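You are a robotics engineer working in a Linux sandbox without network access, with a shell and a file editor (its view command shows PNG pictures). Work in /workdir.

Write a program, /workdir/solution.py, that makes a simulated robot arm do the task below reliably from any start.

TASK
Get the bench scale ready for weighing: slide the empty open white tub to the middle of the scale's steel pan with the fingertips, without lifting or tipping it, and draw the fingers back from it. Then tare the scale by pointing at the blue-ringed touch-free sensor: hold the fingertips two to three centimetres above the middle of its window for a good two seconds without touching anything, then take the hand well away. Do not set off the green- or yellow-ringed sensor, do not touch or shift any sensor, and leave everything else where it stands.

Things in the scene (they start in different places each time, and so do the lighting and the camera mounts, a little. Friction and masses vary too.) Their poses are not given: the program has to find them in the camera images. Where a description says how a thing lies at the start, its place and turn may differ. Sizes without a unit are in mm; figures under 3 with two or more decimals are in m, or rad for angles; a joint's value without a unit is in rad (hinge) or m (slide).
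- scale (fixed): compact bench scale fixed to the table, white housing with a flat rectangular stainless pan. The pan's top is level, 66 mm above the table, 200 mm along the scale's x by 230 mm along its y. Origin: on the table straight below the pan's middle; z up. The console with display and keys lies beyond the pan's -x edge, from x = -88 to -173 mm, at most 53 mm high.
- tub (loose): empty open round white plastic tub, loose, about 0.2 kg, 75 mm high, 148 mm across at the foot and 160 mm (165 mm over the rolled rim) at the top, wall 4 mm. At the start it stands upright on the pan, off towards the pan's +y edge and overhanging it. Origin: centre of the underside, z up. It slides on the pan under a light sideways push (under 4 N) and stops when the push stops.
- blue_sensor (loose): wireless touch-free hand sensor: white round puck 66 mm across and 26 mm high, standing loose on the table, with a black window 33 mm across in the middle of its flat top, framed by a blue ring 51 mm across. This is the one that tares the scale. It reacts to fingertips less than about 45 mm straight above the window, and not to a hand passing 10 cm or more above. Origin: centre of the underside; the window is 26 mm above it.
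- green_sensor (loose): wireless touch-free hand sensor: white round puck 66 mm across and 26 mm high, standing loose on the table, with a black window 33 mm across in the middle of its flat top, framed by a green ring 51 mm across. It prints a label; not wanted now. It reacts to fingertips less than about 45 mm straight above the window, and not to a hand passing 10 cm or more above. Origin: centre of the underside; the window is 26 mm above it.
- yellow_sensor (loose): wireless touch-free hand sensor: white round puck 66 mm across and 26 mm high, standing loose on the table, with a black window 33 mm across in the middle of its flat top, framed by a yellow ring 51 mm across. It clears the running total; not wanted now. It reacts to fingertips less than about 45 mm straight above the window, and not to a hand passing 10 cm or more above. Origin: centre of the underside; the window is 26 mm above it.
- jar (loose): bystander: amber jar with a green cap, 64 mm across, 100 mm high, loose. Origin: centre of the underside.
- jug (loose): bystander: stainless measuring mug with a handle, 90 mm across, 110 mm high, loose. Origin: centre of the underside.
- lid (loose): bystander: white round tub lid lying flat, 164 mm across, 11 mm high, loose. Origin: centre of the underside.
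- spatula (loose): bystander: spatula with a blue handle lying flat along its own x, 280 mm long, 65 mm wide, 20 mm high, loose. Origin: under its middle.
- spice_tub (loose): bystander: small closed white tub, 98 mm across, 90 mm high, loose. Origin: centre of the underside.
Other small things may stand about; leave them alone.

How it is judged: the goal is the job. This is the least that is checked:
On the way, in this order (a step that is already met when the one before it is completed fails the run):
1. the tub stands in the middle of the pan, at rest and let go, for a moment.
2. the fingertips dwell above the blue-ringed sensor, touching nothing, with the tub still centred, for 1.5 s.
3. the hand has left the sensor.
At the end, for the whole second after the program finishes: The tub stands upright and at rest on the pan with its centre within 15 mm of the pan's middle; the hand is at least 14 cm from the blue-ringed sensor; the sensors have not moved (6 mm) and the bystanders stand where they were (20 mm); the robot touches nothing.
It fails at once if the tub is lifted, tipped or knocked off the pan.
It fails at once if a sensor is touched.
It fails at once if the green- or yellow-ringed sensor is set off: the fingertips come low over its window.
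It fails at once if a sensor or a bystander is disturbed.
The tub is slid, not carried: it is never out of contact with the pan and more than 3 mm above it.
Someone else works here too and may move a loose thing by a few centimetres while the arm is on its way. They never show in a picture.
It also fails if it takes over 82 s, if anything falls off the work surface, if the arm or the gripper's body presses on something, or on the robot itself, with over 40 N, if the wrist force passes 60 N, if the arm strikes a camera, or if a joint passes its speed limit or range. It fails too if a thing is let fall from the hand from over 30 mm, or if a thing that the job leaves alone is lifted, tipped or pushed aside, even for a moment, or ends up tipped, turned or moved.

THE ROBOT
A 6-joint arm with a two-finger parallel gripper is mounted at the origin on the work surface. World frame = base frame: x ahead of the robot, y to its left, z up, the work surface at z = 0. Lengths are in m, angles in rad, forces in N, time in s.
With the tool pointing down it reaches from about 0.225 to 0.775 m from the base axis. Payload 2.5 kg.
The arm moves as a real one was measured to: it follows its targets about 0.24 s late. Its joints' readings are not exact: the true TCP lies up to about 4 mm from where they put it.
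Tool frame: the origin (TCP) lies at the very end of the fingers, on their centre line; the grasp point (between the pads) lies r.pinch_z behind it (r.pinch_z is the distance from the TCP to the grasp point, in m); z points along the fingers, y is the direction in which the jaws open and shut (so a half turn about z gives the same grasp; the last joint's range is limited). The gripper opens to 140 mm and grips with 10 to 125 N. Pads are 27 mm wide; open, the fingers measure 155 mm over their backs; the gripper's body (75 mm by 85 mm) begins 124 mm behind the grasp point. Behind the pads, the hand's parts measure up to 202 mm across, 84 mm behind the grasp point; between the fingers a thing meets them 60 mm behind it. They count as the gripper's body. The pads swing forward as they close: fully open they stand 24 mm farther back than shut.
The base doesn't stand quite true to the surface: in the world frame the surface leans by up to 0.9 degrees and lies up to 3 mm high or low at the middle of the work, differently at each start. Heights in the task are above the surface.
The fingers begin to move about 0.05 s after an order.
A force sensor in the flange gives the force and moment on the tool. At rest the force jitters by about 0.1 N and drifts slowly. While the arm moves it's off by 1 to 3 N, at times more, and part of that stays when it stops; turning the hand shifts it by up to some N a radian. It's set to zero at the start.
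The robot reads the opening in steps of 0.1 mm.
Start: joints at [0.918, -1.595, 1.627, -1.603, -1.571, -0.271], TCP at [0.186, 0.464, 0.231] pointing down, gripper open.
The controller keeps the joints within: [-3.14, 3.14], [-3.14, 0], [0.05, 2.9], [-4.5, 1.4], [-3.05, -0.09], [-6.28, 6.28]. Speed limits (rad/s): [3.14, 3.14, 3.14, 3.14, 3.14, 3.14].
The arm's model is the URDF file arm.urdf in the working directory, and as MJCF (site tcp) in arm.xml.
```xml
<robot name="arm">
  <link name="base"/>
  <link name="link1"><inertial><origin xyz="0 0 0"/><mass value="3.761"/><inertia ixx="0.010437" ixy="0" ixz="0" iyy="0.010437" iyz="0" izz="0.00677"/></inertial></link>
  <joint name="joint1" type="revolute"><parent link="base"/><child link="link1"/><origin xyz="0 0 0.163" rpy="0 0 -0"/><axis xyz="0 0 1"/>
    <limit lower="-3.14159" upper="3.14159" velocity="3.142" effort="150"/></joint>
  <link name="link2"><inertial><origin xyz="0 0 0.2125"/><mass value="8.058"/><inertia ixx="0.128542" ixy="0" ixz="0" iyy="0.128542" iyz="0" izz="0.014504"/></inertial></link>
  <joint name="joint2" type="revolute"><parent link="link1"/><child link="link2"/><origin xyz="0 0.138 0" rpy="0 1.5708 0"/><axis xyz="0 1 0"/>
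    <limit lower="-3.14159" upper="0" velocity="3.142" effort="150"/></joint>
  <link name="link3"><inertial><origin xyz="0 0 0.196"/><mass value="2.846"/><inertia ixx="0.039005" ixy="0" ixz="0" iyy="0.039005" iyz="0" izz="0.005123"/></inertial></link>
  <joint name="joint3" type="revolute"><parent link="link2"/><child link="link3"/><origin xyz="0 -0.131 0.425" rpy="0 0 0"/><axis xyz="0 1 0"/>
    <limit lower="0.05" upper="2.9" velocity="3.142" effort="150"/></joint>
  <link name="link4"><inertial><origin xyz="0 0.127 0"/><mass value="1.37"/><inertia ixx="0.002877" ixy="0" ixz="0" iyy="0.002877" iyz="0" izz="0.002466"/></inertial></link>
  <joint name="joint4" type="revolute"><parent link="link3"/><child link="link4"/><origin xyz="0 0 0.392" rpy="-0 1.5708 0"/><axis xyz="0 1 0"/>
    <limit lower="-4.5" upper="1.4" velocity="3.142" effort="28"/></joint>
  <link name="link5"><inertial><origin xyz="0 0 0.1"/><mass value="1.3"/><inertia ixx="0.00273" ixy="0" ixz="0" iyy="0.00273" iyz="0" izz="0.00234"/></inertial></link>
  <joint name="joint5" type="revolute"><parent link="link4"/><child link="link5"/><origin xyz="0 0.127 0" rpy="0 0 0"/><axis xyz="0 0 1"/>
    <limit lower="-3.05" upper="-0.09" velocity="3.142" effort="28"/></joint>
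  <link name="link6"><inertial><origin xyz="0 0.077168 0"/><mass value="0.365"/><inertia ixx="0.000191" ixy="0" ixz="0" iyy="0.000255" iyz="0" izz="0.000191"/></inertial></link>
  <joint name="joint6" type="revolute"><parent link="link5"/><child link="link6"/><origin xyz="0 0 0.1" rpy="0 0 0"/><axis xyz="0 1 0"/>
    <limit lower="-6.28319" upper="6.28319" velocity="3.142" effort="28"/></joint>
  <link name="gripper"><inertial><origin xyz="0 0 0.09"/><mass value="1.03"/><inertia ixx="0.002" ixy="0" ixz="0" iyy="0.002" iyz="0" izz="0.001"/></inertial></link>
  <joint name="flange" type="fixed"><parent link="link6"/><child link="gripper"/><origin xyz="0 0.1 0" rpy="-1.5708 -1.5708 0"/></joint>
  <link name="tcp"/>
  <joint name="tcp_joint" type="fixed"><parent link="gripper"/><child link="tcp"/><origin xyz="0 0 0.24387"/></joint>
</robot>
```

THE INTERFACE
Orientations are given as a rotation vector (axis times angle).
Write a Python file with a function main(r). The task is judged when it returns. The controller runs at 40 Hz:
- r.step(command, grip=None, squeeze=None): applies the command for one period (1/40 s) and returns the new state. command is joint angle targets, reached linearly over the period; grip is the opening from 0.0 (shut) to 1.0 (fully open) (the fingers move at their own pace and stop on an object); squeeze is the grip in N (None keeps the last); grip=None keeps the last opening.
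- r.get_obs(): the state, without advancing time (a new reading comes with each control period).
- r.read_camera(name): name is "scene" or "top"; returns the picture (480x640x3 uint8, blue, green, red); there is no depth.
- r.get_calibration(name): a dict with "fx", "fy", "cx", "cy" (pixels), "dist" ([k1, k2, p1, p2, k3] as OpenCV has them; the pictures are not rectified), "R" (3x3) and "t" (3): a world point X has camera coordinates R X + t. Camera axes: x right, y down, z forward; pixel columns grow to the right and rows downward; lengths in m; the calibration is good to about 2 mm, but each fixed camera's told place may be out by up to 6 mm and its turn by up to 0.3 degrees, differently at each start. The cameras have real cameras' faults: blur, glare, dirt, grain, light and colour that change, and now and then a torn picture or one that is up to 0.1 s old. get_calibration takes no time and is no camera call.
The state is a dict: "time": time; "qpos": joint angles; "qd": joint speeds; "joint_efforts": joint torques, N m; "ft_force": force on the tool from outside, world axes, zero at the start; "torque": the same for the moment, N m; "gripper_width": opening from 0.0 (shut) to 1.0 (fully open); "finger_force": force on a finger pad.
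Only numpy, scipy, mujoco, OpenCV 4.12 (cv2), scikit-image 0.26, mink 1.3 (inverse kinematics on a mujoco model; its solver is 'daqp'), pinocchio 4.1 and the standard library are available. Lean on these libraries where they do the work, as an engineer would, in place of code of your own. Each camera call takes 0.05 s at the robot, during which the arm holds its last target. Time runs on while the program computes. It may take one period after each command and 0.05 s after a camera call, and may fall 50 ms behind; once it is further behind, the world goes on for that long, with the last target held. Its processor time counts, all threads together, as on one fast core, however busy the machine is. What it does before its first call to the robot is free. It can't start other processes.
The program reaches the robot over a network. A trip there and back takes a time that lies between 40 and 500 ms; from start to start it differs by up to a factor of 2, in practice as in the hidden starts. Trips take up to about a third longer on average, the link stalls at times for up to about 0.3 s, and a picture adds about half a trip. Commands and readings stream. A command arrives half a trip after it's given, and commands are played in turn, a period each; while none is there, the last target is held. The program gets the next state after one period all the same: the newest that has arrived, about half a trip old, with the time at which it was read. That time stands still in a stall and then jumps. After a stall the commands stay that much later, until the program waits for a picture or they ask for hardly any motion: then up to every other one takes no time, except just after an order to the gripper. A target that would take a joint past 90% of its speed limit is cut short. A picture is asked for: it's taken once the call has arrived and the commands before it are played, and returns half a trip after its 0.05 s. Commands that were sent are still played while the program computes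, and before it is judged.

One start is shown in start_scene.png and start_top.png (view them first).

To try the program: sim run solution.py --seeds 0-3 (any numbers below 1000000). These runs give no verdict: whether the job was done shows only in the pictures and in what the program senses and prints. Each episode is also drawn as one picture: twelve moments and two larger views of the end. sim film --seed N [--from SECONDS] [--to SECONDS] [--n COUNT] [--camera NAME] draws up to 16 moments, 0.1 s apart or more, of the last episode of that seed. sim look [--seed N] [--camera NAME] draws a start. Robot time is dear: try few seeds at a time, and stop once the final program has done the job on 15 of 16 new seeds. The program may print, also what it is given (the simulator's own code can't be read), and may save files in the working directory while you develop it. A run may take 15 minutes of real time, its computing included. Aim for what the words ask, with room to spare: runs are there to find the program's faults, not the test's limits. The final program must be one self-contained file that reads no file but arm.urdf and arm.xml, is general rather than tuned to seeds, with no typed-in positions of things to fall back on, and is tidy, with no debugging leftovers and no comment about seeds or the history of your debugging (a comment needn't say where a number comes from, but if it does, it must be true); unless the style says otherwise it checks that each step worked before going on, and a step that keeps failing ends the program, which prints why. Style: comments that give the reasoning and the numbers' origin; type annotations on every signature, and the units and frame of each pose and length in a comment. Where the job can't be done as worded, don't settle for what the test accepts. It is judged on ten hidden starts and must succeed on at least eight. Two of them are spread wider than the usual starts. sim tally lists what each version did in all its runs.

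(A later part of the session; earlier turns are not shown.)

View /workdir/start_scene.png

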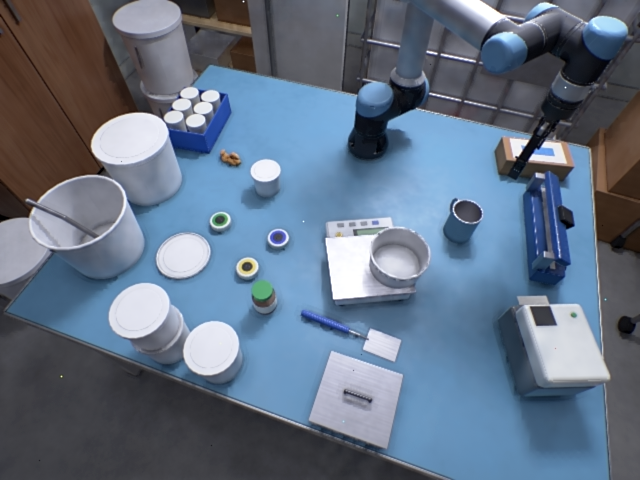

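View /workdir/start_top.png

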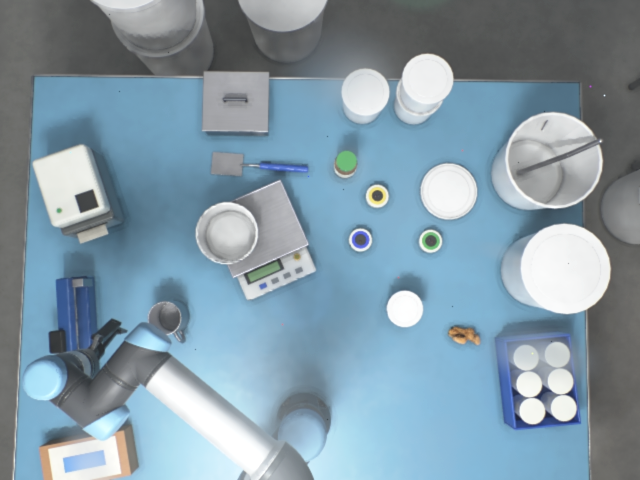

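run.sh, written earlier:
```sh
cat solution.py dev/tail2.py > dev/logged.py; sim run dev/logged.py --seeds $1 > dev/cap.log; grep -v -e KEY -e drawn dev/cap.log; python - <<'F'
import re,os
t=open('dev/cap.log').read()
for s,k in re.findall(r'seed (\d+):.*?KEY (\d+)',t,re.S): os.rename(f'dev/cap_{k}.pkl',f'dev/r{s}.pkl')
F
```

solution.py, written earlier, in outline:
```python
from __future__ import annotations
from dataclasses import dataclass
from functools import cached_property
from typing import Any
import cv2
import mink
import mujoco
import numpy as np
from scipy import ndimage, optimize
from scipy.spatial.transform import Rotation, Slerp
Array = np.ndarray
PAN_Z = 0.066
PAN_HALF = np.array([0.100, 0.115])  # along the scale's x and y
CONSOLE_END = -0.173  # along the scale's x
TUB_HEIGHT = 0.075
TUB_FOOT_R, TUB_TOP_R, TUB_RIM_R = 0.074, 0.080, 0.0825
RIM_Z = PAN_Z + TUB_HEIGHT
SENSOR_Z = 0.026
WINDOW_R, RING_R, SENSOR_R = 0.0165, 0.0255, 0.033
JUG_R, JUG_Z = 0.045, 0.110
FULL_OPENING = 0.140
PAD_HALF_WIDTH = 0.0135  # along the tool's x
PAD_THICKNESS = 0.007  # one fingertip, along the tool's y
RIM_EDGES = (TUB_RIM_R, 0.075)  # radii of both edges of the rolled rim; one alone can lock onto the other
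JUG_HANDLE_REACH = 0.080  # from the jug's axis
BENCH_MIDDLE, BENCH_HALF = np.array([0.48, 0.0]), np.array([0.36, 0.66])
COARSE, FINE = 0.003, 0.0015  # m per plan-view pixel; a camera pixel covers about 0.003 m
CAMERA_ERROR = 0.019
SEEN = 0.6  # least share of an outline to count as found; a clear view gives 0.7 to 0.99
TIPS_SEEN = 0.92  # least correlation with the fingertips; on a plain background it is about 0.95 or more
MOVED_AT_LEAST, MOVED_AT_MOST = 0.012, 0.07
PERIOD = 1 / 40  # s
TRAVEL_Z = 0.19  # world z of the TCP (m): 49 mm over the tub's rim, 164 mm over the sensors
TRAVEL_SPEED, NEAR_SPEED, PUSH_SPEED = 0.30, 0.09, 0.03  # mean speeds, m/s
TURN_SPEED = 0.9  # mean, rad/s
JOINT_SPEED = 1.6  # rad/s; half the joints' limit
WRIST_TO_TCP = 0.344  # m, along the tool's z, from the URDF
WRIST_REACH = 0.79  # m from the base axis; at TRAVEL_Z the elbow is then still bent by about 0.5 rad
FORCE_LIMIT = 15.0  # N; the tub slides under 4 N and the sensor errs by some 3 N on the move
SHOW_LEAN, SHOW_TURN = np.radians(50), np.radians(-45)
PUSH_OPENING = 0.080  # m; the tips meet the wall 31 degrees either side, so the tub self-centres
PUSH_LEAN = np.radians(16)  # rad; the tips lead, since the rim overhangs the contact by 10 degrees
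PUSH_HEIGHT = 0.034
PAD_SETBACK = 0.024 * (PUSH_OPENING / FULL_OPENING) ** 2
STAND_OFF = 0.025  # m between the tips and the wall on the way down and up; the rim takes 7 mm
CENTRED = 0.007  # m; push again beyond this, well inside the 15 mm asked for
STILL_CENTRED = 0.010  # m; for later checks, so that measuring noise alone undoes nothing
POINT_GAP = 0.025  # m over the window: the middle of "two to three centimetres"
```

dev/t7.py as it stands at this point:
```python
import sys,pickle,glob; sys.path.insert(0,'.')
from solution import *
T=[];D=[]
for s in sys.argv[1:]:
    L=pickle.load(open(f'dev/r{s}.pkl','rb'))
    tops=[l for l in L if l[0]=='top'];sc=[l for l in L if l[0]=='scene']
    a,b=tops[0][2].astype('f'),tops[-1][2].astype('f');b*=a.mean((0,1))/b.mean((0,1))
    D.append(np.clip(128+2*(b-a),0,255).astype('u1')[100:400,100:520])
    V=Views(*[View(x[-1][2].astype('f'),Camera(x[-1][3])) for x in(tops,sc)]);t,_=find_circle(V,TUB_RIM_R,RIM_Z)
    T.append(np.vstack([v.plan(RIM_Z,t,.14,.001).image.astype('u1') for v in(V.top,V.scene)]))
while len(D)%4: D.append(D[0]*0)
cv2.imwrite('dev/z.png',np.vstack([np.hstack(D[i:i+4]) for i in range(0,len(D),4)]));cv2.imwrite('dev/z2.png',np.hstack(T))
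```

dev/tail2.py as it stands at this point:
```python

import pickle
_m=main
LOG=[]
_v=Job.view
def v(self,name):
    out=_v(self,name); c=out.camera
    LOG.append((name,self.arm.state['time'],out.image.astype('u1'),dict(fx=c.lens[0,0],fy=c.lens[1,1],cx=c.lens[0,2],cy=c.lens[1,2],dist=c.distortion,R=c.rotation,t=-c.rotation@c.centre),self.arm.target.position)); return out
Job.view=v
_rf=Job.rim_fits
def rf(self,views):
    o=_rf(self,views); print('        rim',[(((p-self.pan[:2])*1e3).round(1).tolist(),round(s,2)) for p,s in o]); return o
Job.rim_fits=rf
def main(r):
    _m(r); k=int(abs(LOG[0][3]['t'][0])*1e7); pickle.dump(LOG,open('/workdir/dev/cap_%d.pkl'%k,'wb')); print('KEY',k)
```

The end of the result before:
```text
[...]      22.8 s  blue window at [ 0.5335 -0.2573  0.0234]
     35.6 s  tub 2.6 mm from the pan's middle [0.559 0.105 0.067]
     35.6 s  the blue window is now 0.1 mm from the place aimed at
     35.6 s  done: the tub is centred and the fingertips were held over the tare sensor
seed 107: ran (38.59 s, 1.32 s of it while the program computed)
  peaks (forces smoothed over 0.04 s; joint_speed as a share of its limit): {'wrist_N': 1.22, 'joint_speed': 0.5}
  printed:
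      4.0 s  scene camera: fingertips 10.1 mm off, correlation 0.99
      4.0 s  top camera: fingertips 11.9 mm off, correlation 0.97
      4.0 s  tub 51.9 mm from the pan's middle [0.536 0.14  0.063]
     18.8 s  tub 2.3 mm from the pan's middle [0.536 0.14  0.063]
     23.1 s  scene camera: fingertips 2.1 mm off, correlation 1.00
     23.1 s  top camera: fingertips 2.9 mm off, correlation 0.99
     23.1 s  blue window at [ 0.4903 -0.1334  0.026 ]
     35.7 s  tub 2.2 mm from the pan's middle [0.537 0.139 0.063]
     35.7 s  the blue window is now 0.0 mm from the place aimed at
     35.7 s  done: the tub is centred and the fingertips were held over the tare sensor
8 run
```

```bash
cd /workdir; sim run solution.py --seeds 108-115 | grep -v drawn; ls pics | grep -E 'film_.*_1[01][0-9]'
```

```text
seed 108: ran (9.98 s, 0.07 s of it while the program computed)
  peaks (forces smoothed over 0.04 s; joint_speed as a share of its limit): {'wrist_N': 0.78, 'joint_speed': 0.34}
  printed:
      3.4 s  scene camera: fingertips 6.4 mm off, correlation 0.83
      3.4 s  top camera: fingertips 6.0 mm off, correlation 0.99
      5.5 s  scene camera: fingertips 5.1 mm off, correlation 0.92
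      7.6 s  scene camera: fingertips 4.3 mm off, correlation 0.89
      7.6 s  stopped: the fingertips cannot be made out by: scene
seed 109: ran (37.49 s, 1.24 s of it while the program computed)
  peaks (forces smoothed over 0.04 s; joint_speed as a share of its limit): {'wrist_N': 1.38, 'joint_speed': 0.5}
  printed:
      3.5 s  scene camera: fingertips 5.4 mm off, correlation 0.99
      3.5 s  top camera: fingertips 13.1 mm off, correlation 0.98
      3.5 s  tub 55.6 mm from the pan's middle [0.53  0.17  0.065]
     17.8 s  tub 2.2 mm from the pan's middle [0.53  0.17  0.065]
     22.4 s  scene camera: fingertips 2.0 mm off, correlation 0.99
     22.4 s  top camera: fingertips 2.5 mm off, correlation 0.99
     22.4 s  blue window at [ 0.5928 -0.3066  0.0331]
     34.9 s  tub 2.1 mm from the pan's middle [0.531 0.17  0.065]
     34.9 s  the blue window is now 0.0 mm from the place aimed at
     34.9 s  done: the tub is centred and the fingertips were held over the tare sensor
seed 110: ran (40.66 s, 1.31 s of it while the program computed)
  peaks (forces smoothed over 0.04 s; joint_speed as a share of its limit): {'wrist_N': 1.28, 'joint_speed': 0.51}
  printed:
      3.9 s  scene camera: fingertips 10.0 mm off, correlation 0.99
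      3.9 s  top camera: fingertips 12.6 mm off, correlation 0.99
      3.9 s  tub 76.9 mm from the pan's middle [0.552 0.142 0.07 ]
     19.7 s  tub 1.6 mm from the pan's middle [0.552 0.142 0.07 ]
     24.4 s  scene camera: fingertips 7.4 mm off, correlation 0.98
     24.4 s  top camera: fingertips 2.5 mm off, correlation 1.00
     24.4 s  blue window at [ 0.4072 -0.3398  0.0255]
     37.8 s  tub 1.6 mm from the pan's middle [0.553 0.142 0.07 ]
     37.8 s  the blue window is now 0.0 mm from the place aimed at
     37.8 s  done: the tub is centred and the fingertips were held over the tare sensor
seed 111: ran (38.49 s, 1.23 s of it while the program computed)
  peaks (forces smoothed over 0.04 s; joint_speed as a share of its limit): {'wrist_N': 1.81, 'joint_speed': 0.5}
  printed:
      3.9 s  scene camera: fingertips 2.1 mm off, correlation 0.99
      3.9 s  top camera: fingertips 11.4 mm off, correlation 0.96
      3.9 s  tub 54.4 mm from the pan's middle [0.505 0.117 0.063]
     18.7 s  tub 3.4 mm from the pan's middle [0.505 0.116 0.063]
     22.9 s  scene camera: fingertips 1.6 mm off, correlation 0.99
     22.9 s  top camera: fingertips 4.5 mm off, correlation 0.99
     22.9 s  blue window at [ 0.5293 -0.2722  0.0273]
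     35.8 s  tub 3.5 mm from the pan's middle [0.507 0.116 0.063]
     35.8 s  the blue window is now 0.0 mm from the place aimed at
     35.8 s  done: the tub is centred and the fingertips were held over the tare sensor
seed 112: ran (11.22 s, 0.05 s of it while the program computed)
  peaks (forces smoothed over 0.04 s; joint_speed as a share of its limit): {'wrist_N': 0.77, 'joint_speed': 0.35}
  printed:
      3.7 s  scene camera: fingertips 12.0 mm off, correlation 0.78
      3.7 s  top camera: fingertips 6.0 mm off, correlation 0.99
      6.1 s  scene camera: fingertips 9.6 mm off, correlation 0.68
      8.5 s  scene camera: fingertips 19.2 mm off, correlation 0.68
      8.5 s  stopped: the fingertips cannot be made out by: scene
seed 113: ran (41.18 s, 1.32 s of it while the program computed)
  peaks (forces smoothed over 0.04 s; joint_speed as a share of its limit): {'wrist_N': 1.31, 'joint_speed': 0.49}
  printed:
      3.9 s  scene camera: fingertips 2.8 mm off, correlation 0.98
      3.9 s  top camera: fingertips 10.3 mm off, correlation 0.96
      3.9 s  tub 79.6 mm from the pan's middle [0.501 0.112 0.066]
     20.0 s  tub 3.1 mm from the pan's middle [0.501 0.112 0.066]
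     24.8 s  scene camera: fingertips 2.9 mm off, correlation 0.94
     24.8 s  top camera: fingertips 3.8 mm off, correlation 0.99
     24.8 s  blue window at [ 0.5349 -0.2733  0.0254]
     38.2 s  tub 3.2 mm from the pan's middle [0.502 0.113 0.066]
     38.2 s  the blue window is now 0.0 mm from the place aimed at
     38.2 s  done: the tub is centred and the fingertips were held over the tare sensor
seed 114: ran (38.21 s, 1.35 s of it while the program computed)
  peaks (forces smoothed over 0.04 s; joint_speed as a share of its limit): {'wrist_N': 1.21, 'joint_speed': 0.5}
  printed:
      3.8 s  scene camera: fingertips 4.2 mm off, correlation 0.99
      3.8 s  top camera: fingertips 11.1 mm off, correlation 0.99
      3.8 s  tub 70.4 mm from the pan's middle [0.542 0.115 0.062]
     18.7 s  tub 3.0 mm from the pan's middle [0.542 0.113 0.062]
     22.9 s  scene camera: fingertips 1.0 mm off, correlation 0.99
     22.9 s  top camera: fingertips 1.8 mm off, correlation 0.99
     22.9 s  blue window at [ 0.476  -0.1996  0.0252]
     35.5 s  tub 3.0 mm from the pan's middle [0.543 0.113 0.062]
     35.5 s  the blue window is now 0.0 mm from the place aimed at
     35.5 s  done: the tub is centred and the fingertips were held over the tare sensor
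seed 115: ran (11.69 s)
  peaks (forces smoothed over 0.04 s; joint_speed as a share of its limit): {'wrist_N': 0.78, 'joint_speed': 0.34}
  printed:
      3.8 s  scene camera: fingertips 16.8 mm off, correlation 0.76
      3.8 s  top camera: fingertips 2.5 mm off, correlation 0.99
      6.3 s  scene camera: fingertips 27.4 mm off, correlation 0.66
      8.9 s  scene camera: fingertips 17.6 mm off, correlation 0.72
      8.9 s  stopped: the fingertips cannot be made out by: scene
8 run
film_60_100.png
film_60_101.png
film_60_102.png
film_60_103.png
film_60_104.png
film_60_105.png
film_60_106.png
film_60_107.png
film_68_108.png
film_68_109.png
film_68_110.png
film_68_111.png
film_68_112.png
film_68_113.png
film_68_114.png
film_68_115.png
```

```bash
cd /workdir; sed -i 's/self.arm.target.position)); return out/self.arm.target.position,self.arm.target.rotation.as_matrix())); return out/' dev/tail2.py; bash dev/run.sh 108,112,115; cat > dev/t9.py <<'E'
import sys,pickle,glob; sys.path.insert(0,'.')
from solution import *
rows=[]
for s in (108,112,115):
    L=[l for l in pickle.load(open(f'dev/r{s}.pkl','rb')) if l[0]=='scene'];row=[cv2.resize(L[1][2],(533,400))]
    for _,_,im,cal,p,R in L[1:4]:
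        v=View(im.astype('f'),Camera(cal));pose=Pose(p,Rotation.from_matrix(R));q,sc=find_fingertips(v,pose)
        pl=v.plan(p[2],p,.07,.00035);I=pl.image.astype('u1')[:400,:400].copy();c=v.camera.centre
        X=q+pose.rotation.apply([[x,y,z] for x in(-.0135,.0135) for y in(-.007,.007) for z in(0,-.05)]);X=c+(X-c)*((p[2]-c[2])/(X[:,2:]-c[2]))
        cv2.polylines(I,[cv2.convexHull(((X[:,:2]-pl.corner)/pl.step).astype('i4'))],True,(0,0,255));cv2.putText(I,'%.2f'%sc,(5,20),0,.7,(0,255,255));row.append(I)
    while len(row)<4: row.append(row[-1]*0)
    rows.append(np.hstack(row))
cv2.imwrite('dev/z.png',np.vstack(rows))
E
python dev/t9.py
```

View /workdir/dev/z.png

```text
seed 108: ran (9.97 s, 0.05 s of it while the program computed)
  peaks (forces smoothed over 0.04 s; joint_speed as a share of its limit): {'wrist_N': 0.78, 'joint_speed': 0.34}
  printed:
      3.4 s  scene camera: fingertips 6.4 mm off, correlation 0.84
      3.4 s  top camera: fingertips 6.0 mm off, correlation 0.99
      5.5 s  scene camera: fingertips 5.1 mm off, correlation 0.92
      7.6 s  scene camera: fingertips 4.3 mm off, correlation 0.88
      7.6 s  stopped: the fingertips cannot be made out by: scene
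seed 112: ran (11.17 s)
  peaks (forces smoothed over 0.04 s; joint_speed as a share of its limit): {'wrist_N': 0.77, 'joint_speed': 0.35}
  printed:
      3.6 s  scene camera: fingertips 12.0 mm off, correlation 0.78
      3.6 s  top camera: fingertips 6.0 mm off, correlation 0.99
      6.0 s  scene camera: fingertips 9.6 mm off, correlation 0.69
      8.5 s  scene camera: fingertips 19.2 mm off, correlation 0.68
      8.5 s  stopped: the fingertips cannot be made out by: scene
seed 115: ran (11.82 s, 0.1 s of it while the program computed)
  peaks (forces smoothed over 0.04 s; joint_speed as a share of its limit): {'wrist_N': 0.78, 'joint_speed': 0.34}
  printed:
      4.0 s  scene camera: fingertips 16.8 mm off, correlation 0.76
      4.0 s  top camera: fingertips 2.5 mm off, correlation 0.99
      6.5 s  scene camera: fingertips 26.7 mm off, correlation 0.73
      9.0 s  scene camera: fingertips 17.6 mm off, correlation 0.73
      9.0 s  stopped: the fingertips cannot be made out by: scene
3 run
```

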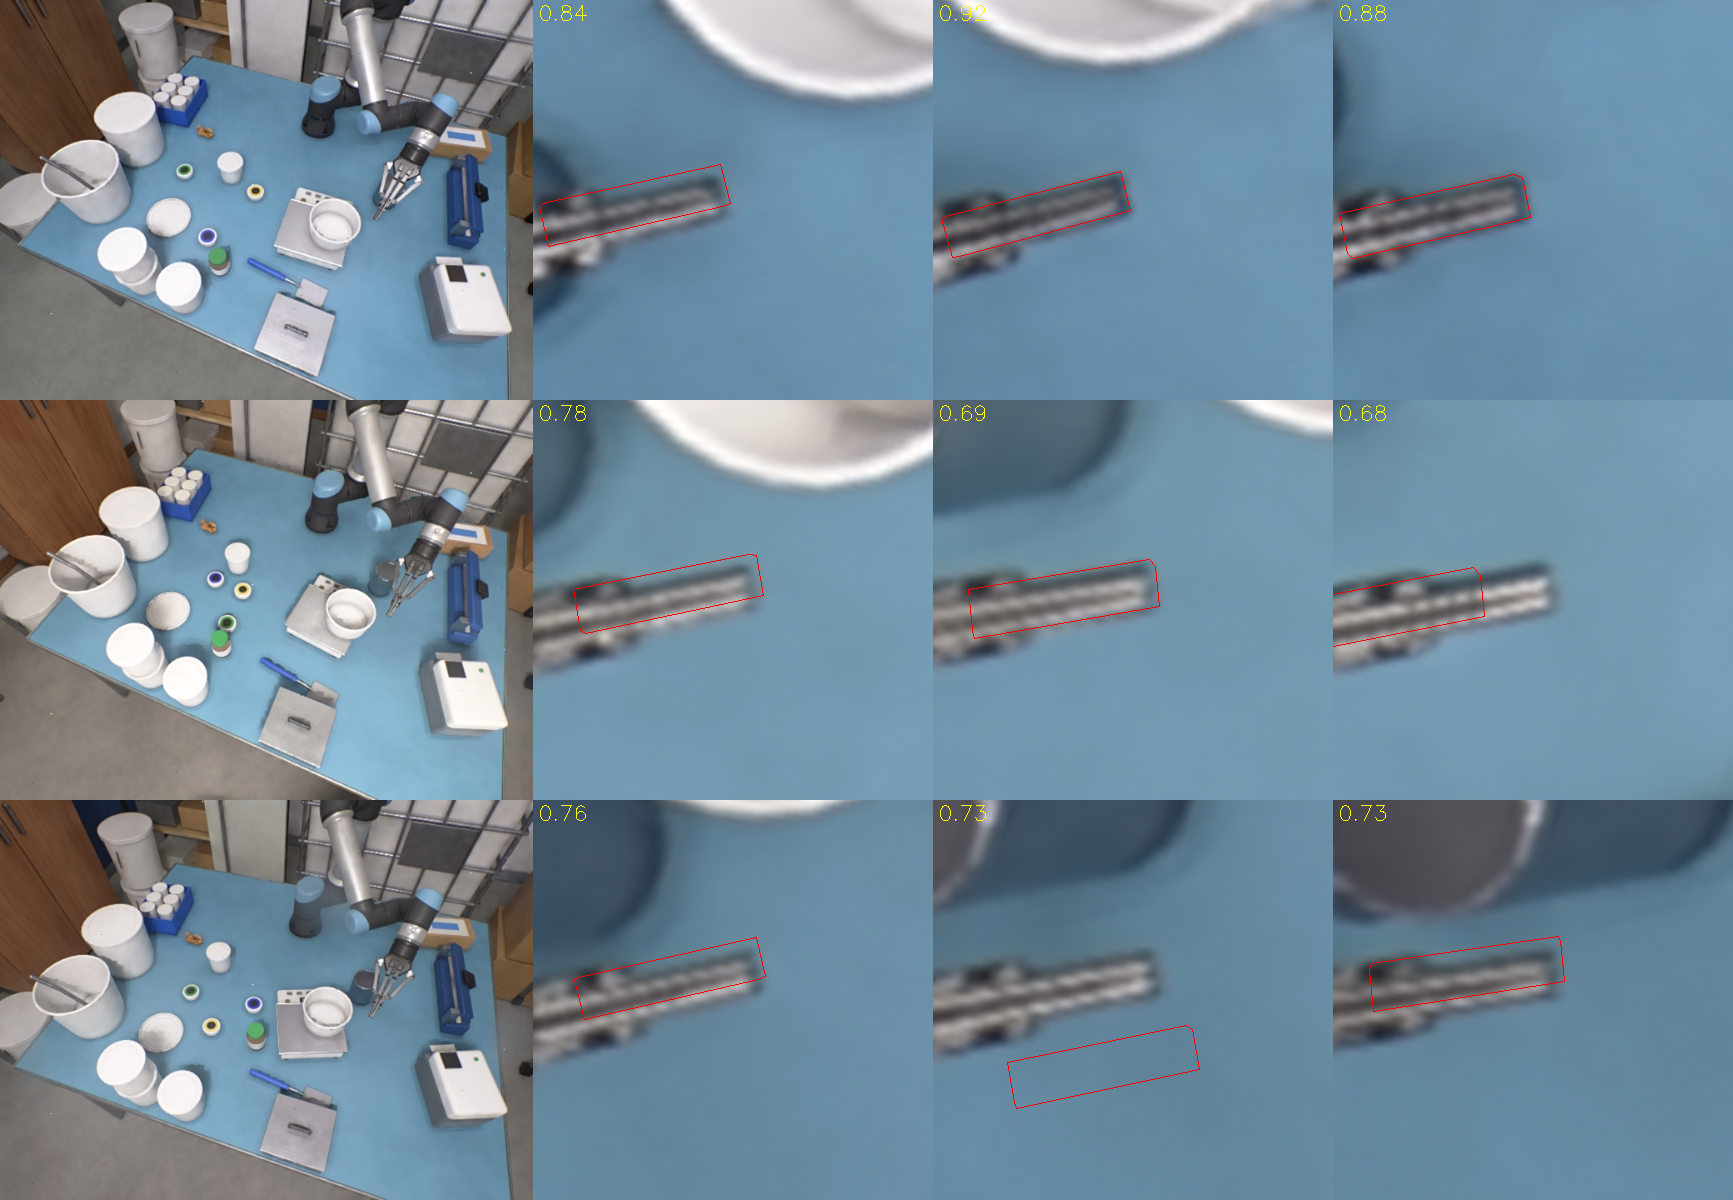

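```bash
cd /workdir; cat > dev/t10.py <<'E'
import sys,pickle,glob; sys.path.insert(0,'.')
from solution import *
np.set_printoptions(precision=1,suppress=True,sign=' ',floatmode='fixed')
S=[]
for f in sorted(glob.glob('dev/g_*.pkl')):
    S+=[(f[-10:-4],*t[:4]) for t in pickle.load(open(f,'rb'))['tips']]
for s in (108,112,115):
    S+=[(s,*l[2:]) for l in pickle.load(open(f'dev/r{s}.pkl','rb'))[2:]]
D={'top':[],'scene':[]}
for n,im,cal,p,R in S:
    im=im.astype('f');pose=Pose(p,Rotation.from_matrix(R));c='top' if cal['fx']>500 else 'scene'
    a,sa=find_fingertips(View(im,Camera(cal)),pose)
    j=im.copy();j[...,0]=100+(im[...,0]-im[...,2])
    b,sb=find_fingertips(View(j,Camera(cal)),pose)
    fw=unit(bearing(R[:,2]));d=turned((b-a)[:2],-bearing(R[:,2]))*1e3
    if sa>.95 and sb>.92:D[c].append(d)
    print(n,c,(a-p)[:2]*1e3,f'{sa:.2f}',(b-p)[:2]*1e3,f'{sb:.2f}',d)
for c in D: print(c,np.mean(D[c],0),np.std(D[c],0))
E
python dev/t10.py
```

```text
361371 scene [ 9.0  0.5] 0.99 [ 9.5 -1.5] 0.97 [ 0.7 -1.9]
361371 top [ 5.0  1.0] 0.98 [ 4.5  0.5] 0.98 [-0.5 -0.5]
361371 scene [ 6.0  5.5] 0.99 [ 6.0  6.5] 0.97 [-0.9  0.3]
361371 top [ 1.0  4.0] 0.99 [ 1.0  4.0] 0.99 [ 0.0  0.0]
395191 scene [-2.5  1.0] 0.99 [-3.5 -1.0] 0.97 [-0.6 -2.1]
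395191 top [ 5.5  4.5] 0.97 [ 3.5  3.0] 0.99 [-1.7 -1.8]
395191 scene [-3.5  0.5] 0.97 [-6.0  1.0] 0.95 [-0.4 -2.5]
395191 top [ 5.5  6.5] 0.99 [ 5.5  7.5] 0.99 [-1.0 -0.0]
395191 top [ 4.5  6.5] 0.99 [ 4.5  7.0] 0.99 [-0.5  0.1]
420034 scene [-6.0 -1.5] 0.99 [-7.0 -2.5] 0.97 [-0.6 -1.3]
420034 top [ 7.5 -0.5] 0.99 [ 7.0 -0.5] 0.98 [-0.5 -0.2]
420034 scene [-9.5 -3.0] 0.99 [ 23.0 -12.5] 0.72 [ 21.3  26.3]
420034 top [ 4.0  1.5] 0.99 [ 4.0  1.5] 0.99 [ 0.0  0.0]
432309 scene [13.0 -3.0] 0.98 [10.0 -5.0] 0.96 [-2.6 -2.5]
432309 top [ 4.0 -3.5] 0.98 [ 3.0 -4.5] 0.99 [-0.8 -1.1]
432309 scene [ 7.5 -2.0] 0.99 [ 6.0 -2.5] 0.94 [-0.3 -1.5]
432309 top [ 0.5 -3.5] 1.00 [ 0.0 -3.0] 0.99 [-0.7 -0.2]
432309 top [ 1.0 -4.0] 0.99 [ 0.5 -3.5] 0.99 [-0.7 -0.1]
473824 scene [-2.0 -5.0] 0.97 [-2.0 -6.0] 0.95 [ 0.2 -1.0]
473824 top [-6.0 -1.0] 0.96 [-8.0 -2.5] 0.99 [-1.7 -1.8]
473824 scene [-2.5 -5.5] 0.99 [-3.0 -3.0] 0.95 [-2.5  0.3]
473824 top [-7.0 -2.5] 0.99 [-8.0 -2.0] 0.98 [-0.8 -0.8]
489066 scene [-2.0 -1.0] 0.98 [-4.5  1.5] 0.96 [-3.0  1.9]
489066 top [ 0.5 -3.0] 0.99 [ 1.0 -3.0] 0.99 [ 0.5  0.1]
489066 scene [-7.0  2.0] 0.98 [-7.0  3.0] 0.96 [-1.0  0.2]
489066 top [-3.0 -3.5] 0.99 [-2.5 -3.0] 0.99 [-0.4  0.6]
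509453 scene [-0.5 -2.0] 0.97 [-1.5 -1.5] 0.97 [-1.1  0.2]
509453 top [ 8.5  6.5] 0.99 [ 9.0  5.5] 0.99 [ 0.7 -0.8]
509453 scene [-1.5 -1.5] 0.98 [-0.5  0.5] 0.96 [-2.0  1.1]
509453 top [ 4.5  6.0] 0.99 [ 4.5  7.0] 0.98 [-1.0  0.0]
517761 scene [ 4.0 -3.5] 0.98 [ 3.5 -2.5] 0.96 [-0.7  0.8]
517761 top [ 1.5 -5.5] 0.99 [ 1.5 -5.5] 0.99 [ 0.0  0.0]
517761 scene [ 1.5 -1.0] 0.99 [ 1.5  0.0] 0.97 [-1.0  0.3]
517761 top [ 0.0 -7.0] 0.99 [ 0.5 -7.0] 0.99 [ 0.1  0.5]
686183 scene [-1.0  1.5] 0.99 [-1.0 -0.5] 0.97 [ 0.3 -2.0]
686183 top [ 10.0   0.0] 0.99 [10.5 -1.5] 0.98 [ 0.7 -1.4]
686183 scene [-2.0  0.5] 0.98 [-3.0 -0.5] 0.95 [ 0.2 -1.4]
686183 top [ 7.0 -0.5] 0.99 [ 7.0  0.0] 0.98 [-0.4  0.3]
108 top [-0.5 -6.0] 0.99 [ 0.5 -6.5] 0.98 [ 1.1 -0.3]
108 scene [-4.0 -5.0] 0.84 [-6.5 -1.0] 0.97 [-3.4  3.3]
108 top [ 0.5 -0.5] 0.99 [ 0.5 -0.5] 0.98 [ 0.0  0.0]
108 scene [-4.5 -2.5] 0.92 [-6.0 -2.0] 0.97 [-1.6  0.1]
108 top [ 0.5  0.0] 0.99 [ 1.5 -0.5] 0.98 [ 1.1 -0.3]
108 scene [-4.0 -1.5] 0.88 [-5.5 -1.5] 0.97 [-1.5 -0.3]
112 top [ 2.5  5.5] 0.99 [ 3.0  5.5] 0.99 [ 0.5  0.1]
112 scene [ 8.0 -9.0] 0.78 [ 5.0 -5.0] 0.96 [-3.7  3.4]
112 top [ 0.5  0.0] 0.99 [ 1.0  0.0] 0.98 [ 0.5  0.1]
112 scene [ 7.5 -6.0] 0.69 [ 5.5 -5.0] 0.96 [-2.1  0.8]
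112 top [ 0.5  0.0] 0.99 [ 1.5  0.0] 0.97 [ 1.0  0.1]
112 scene [-19.0  -3.0] 0.68 [ 6.5 -4.0] 0.96 [ 25.5   1.7]
115 top [ 1.5 -2.0] 0.99 [ 2.5 -2.5] 0.98 [ 1.1 -0.3]
115 scene [  8.5 -14.5] 0.76 [ 5.0 -9.5] 0.97 [-4.6  4.0]
115 top [ 0.0  0.5] 0.99 [ 1.5 -0.5] 0.98 [ 1.6 -0.7]
115 scene [ 21.0  16.5] 0.73 [ 6.0 -9.5] 0.96 [-10.6 -28.1]
115 top [ 0.5  0.5] 0.99 [ 1.5  0.5] 0.97 [ 1.0  0.1]
115 scene [ 10.0 -14.5] 0.73 [  6.5 -10.0] 0.96 [-4.0  4.1]
top [-0.0 -0.3] [ 0.9  0.6]
scene [-0.9 -0.7] [ 1.0  1.3]
```

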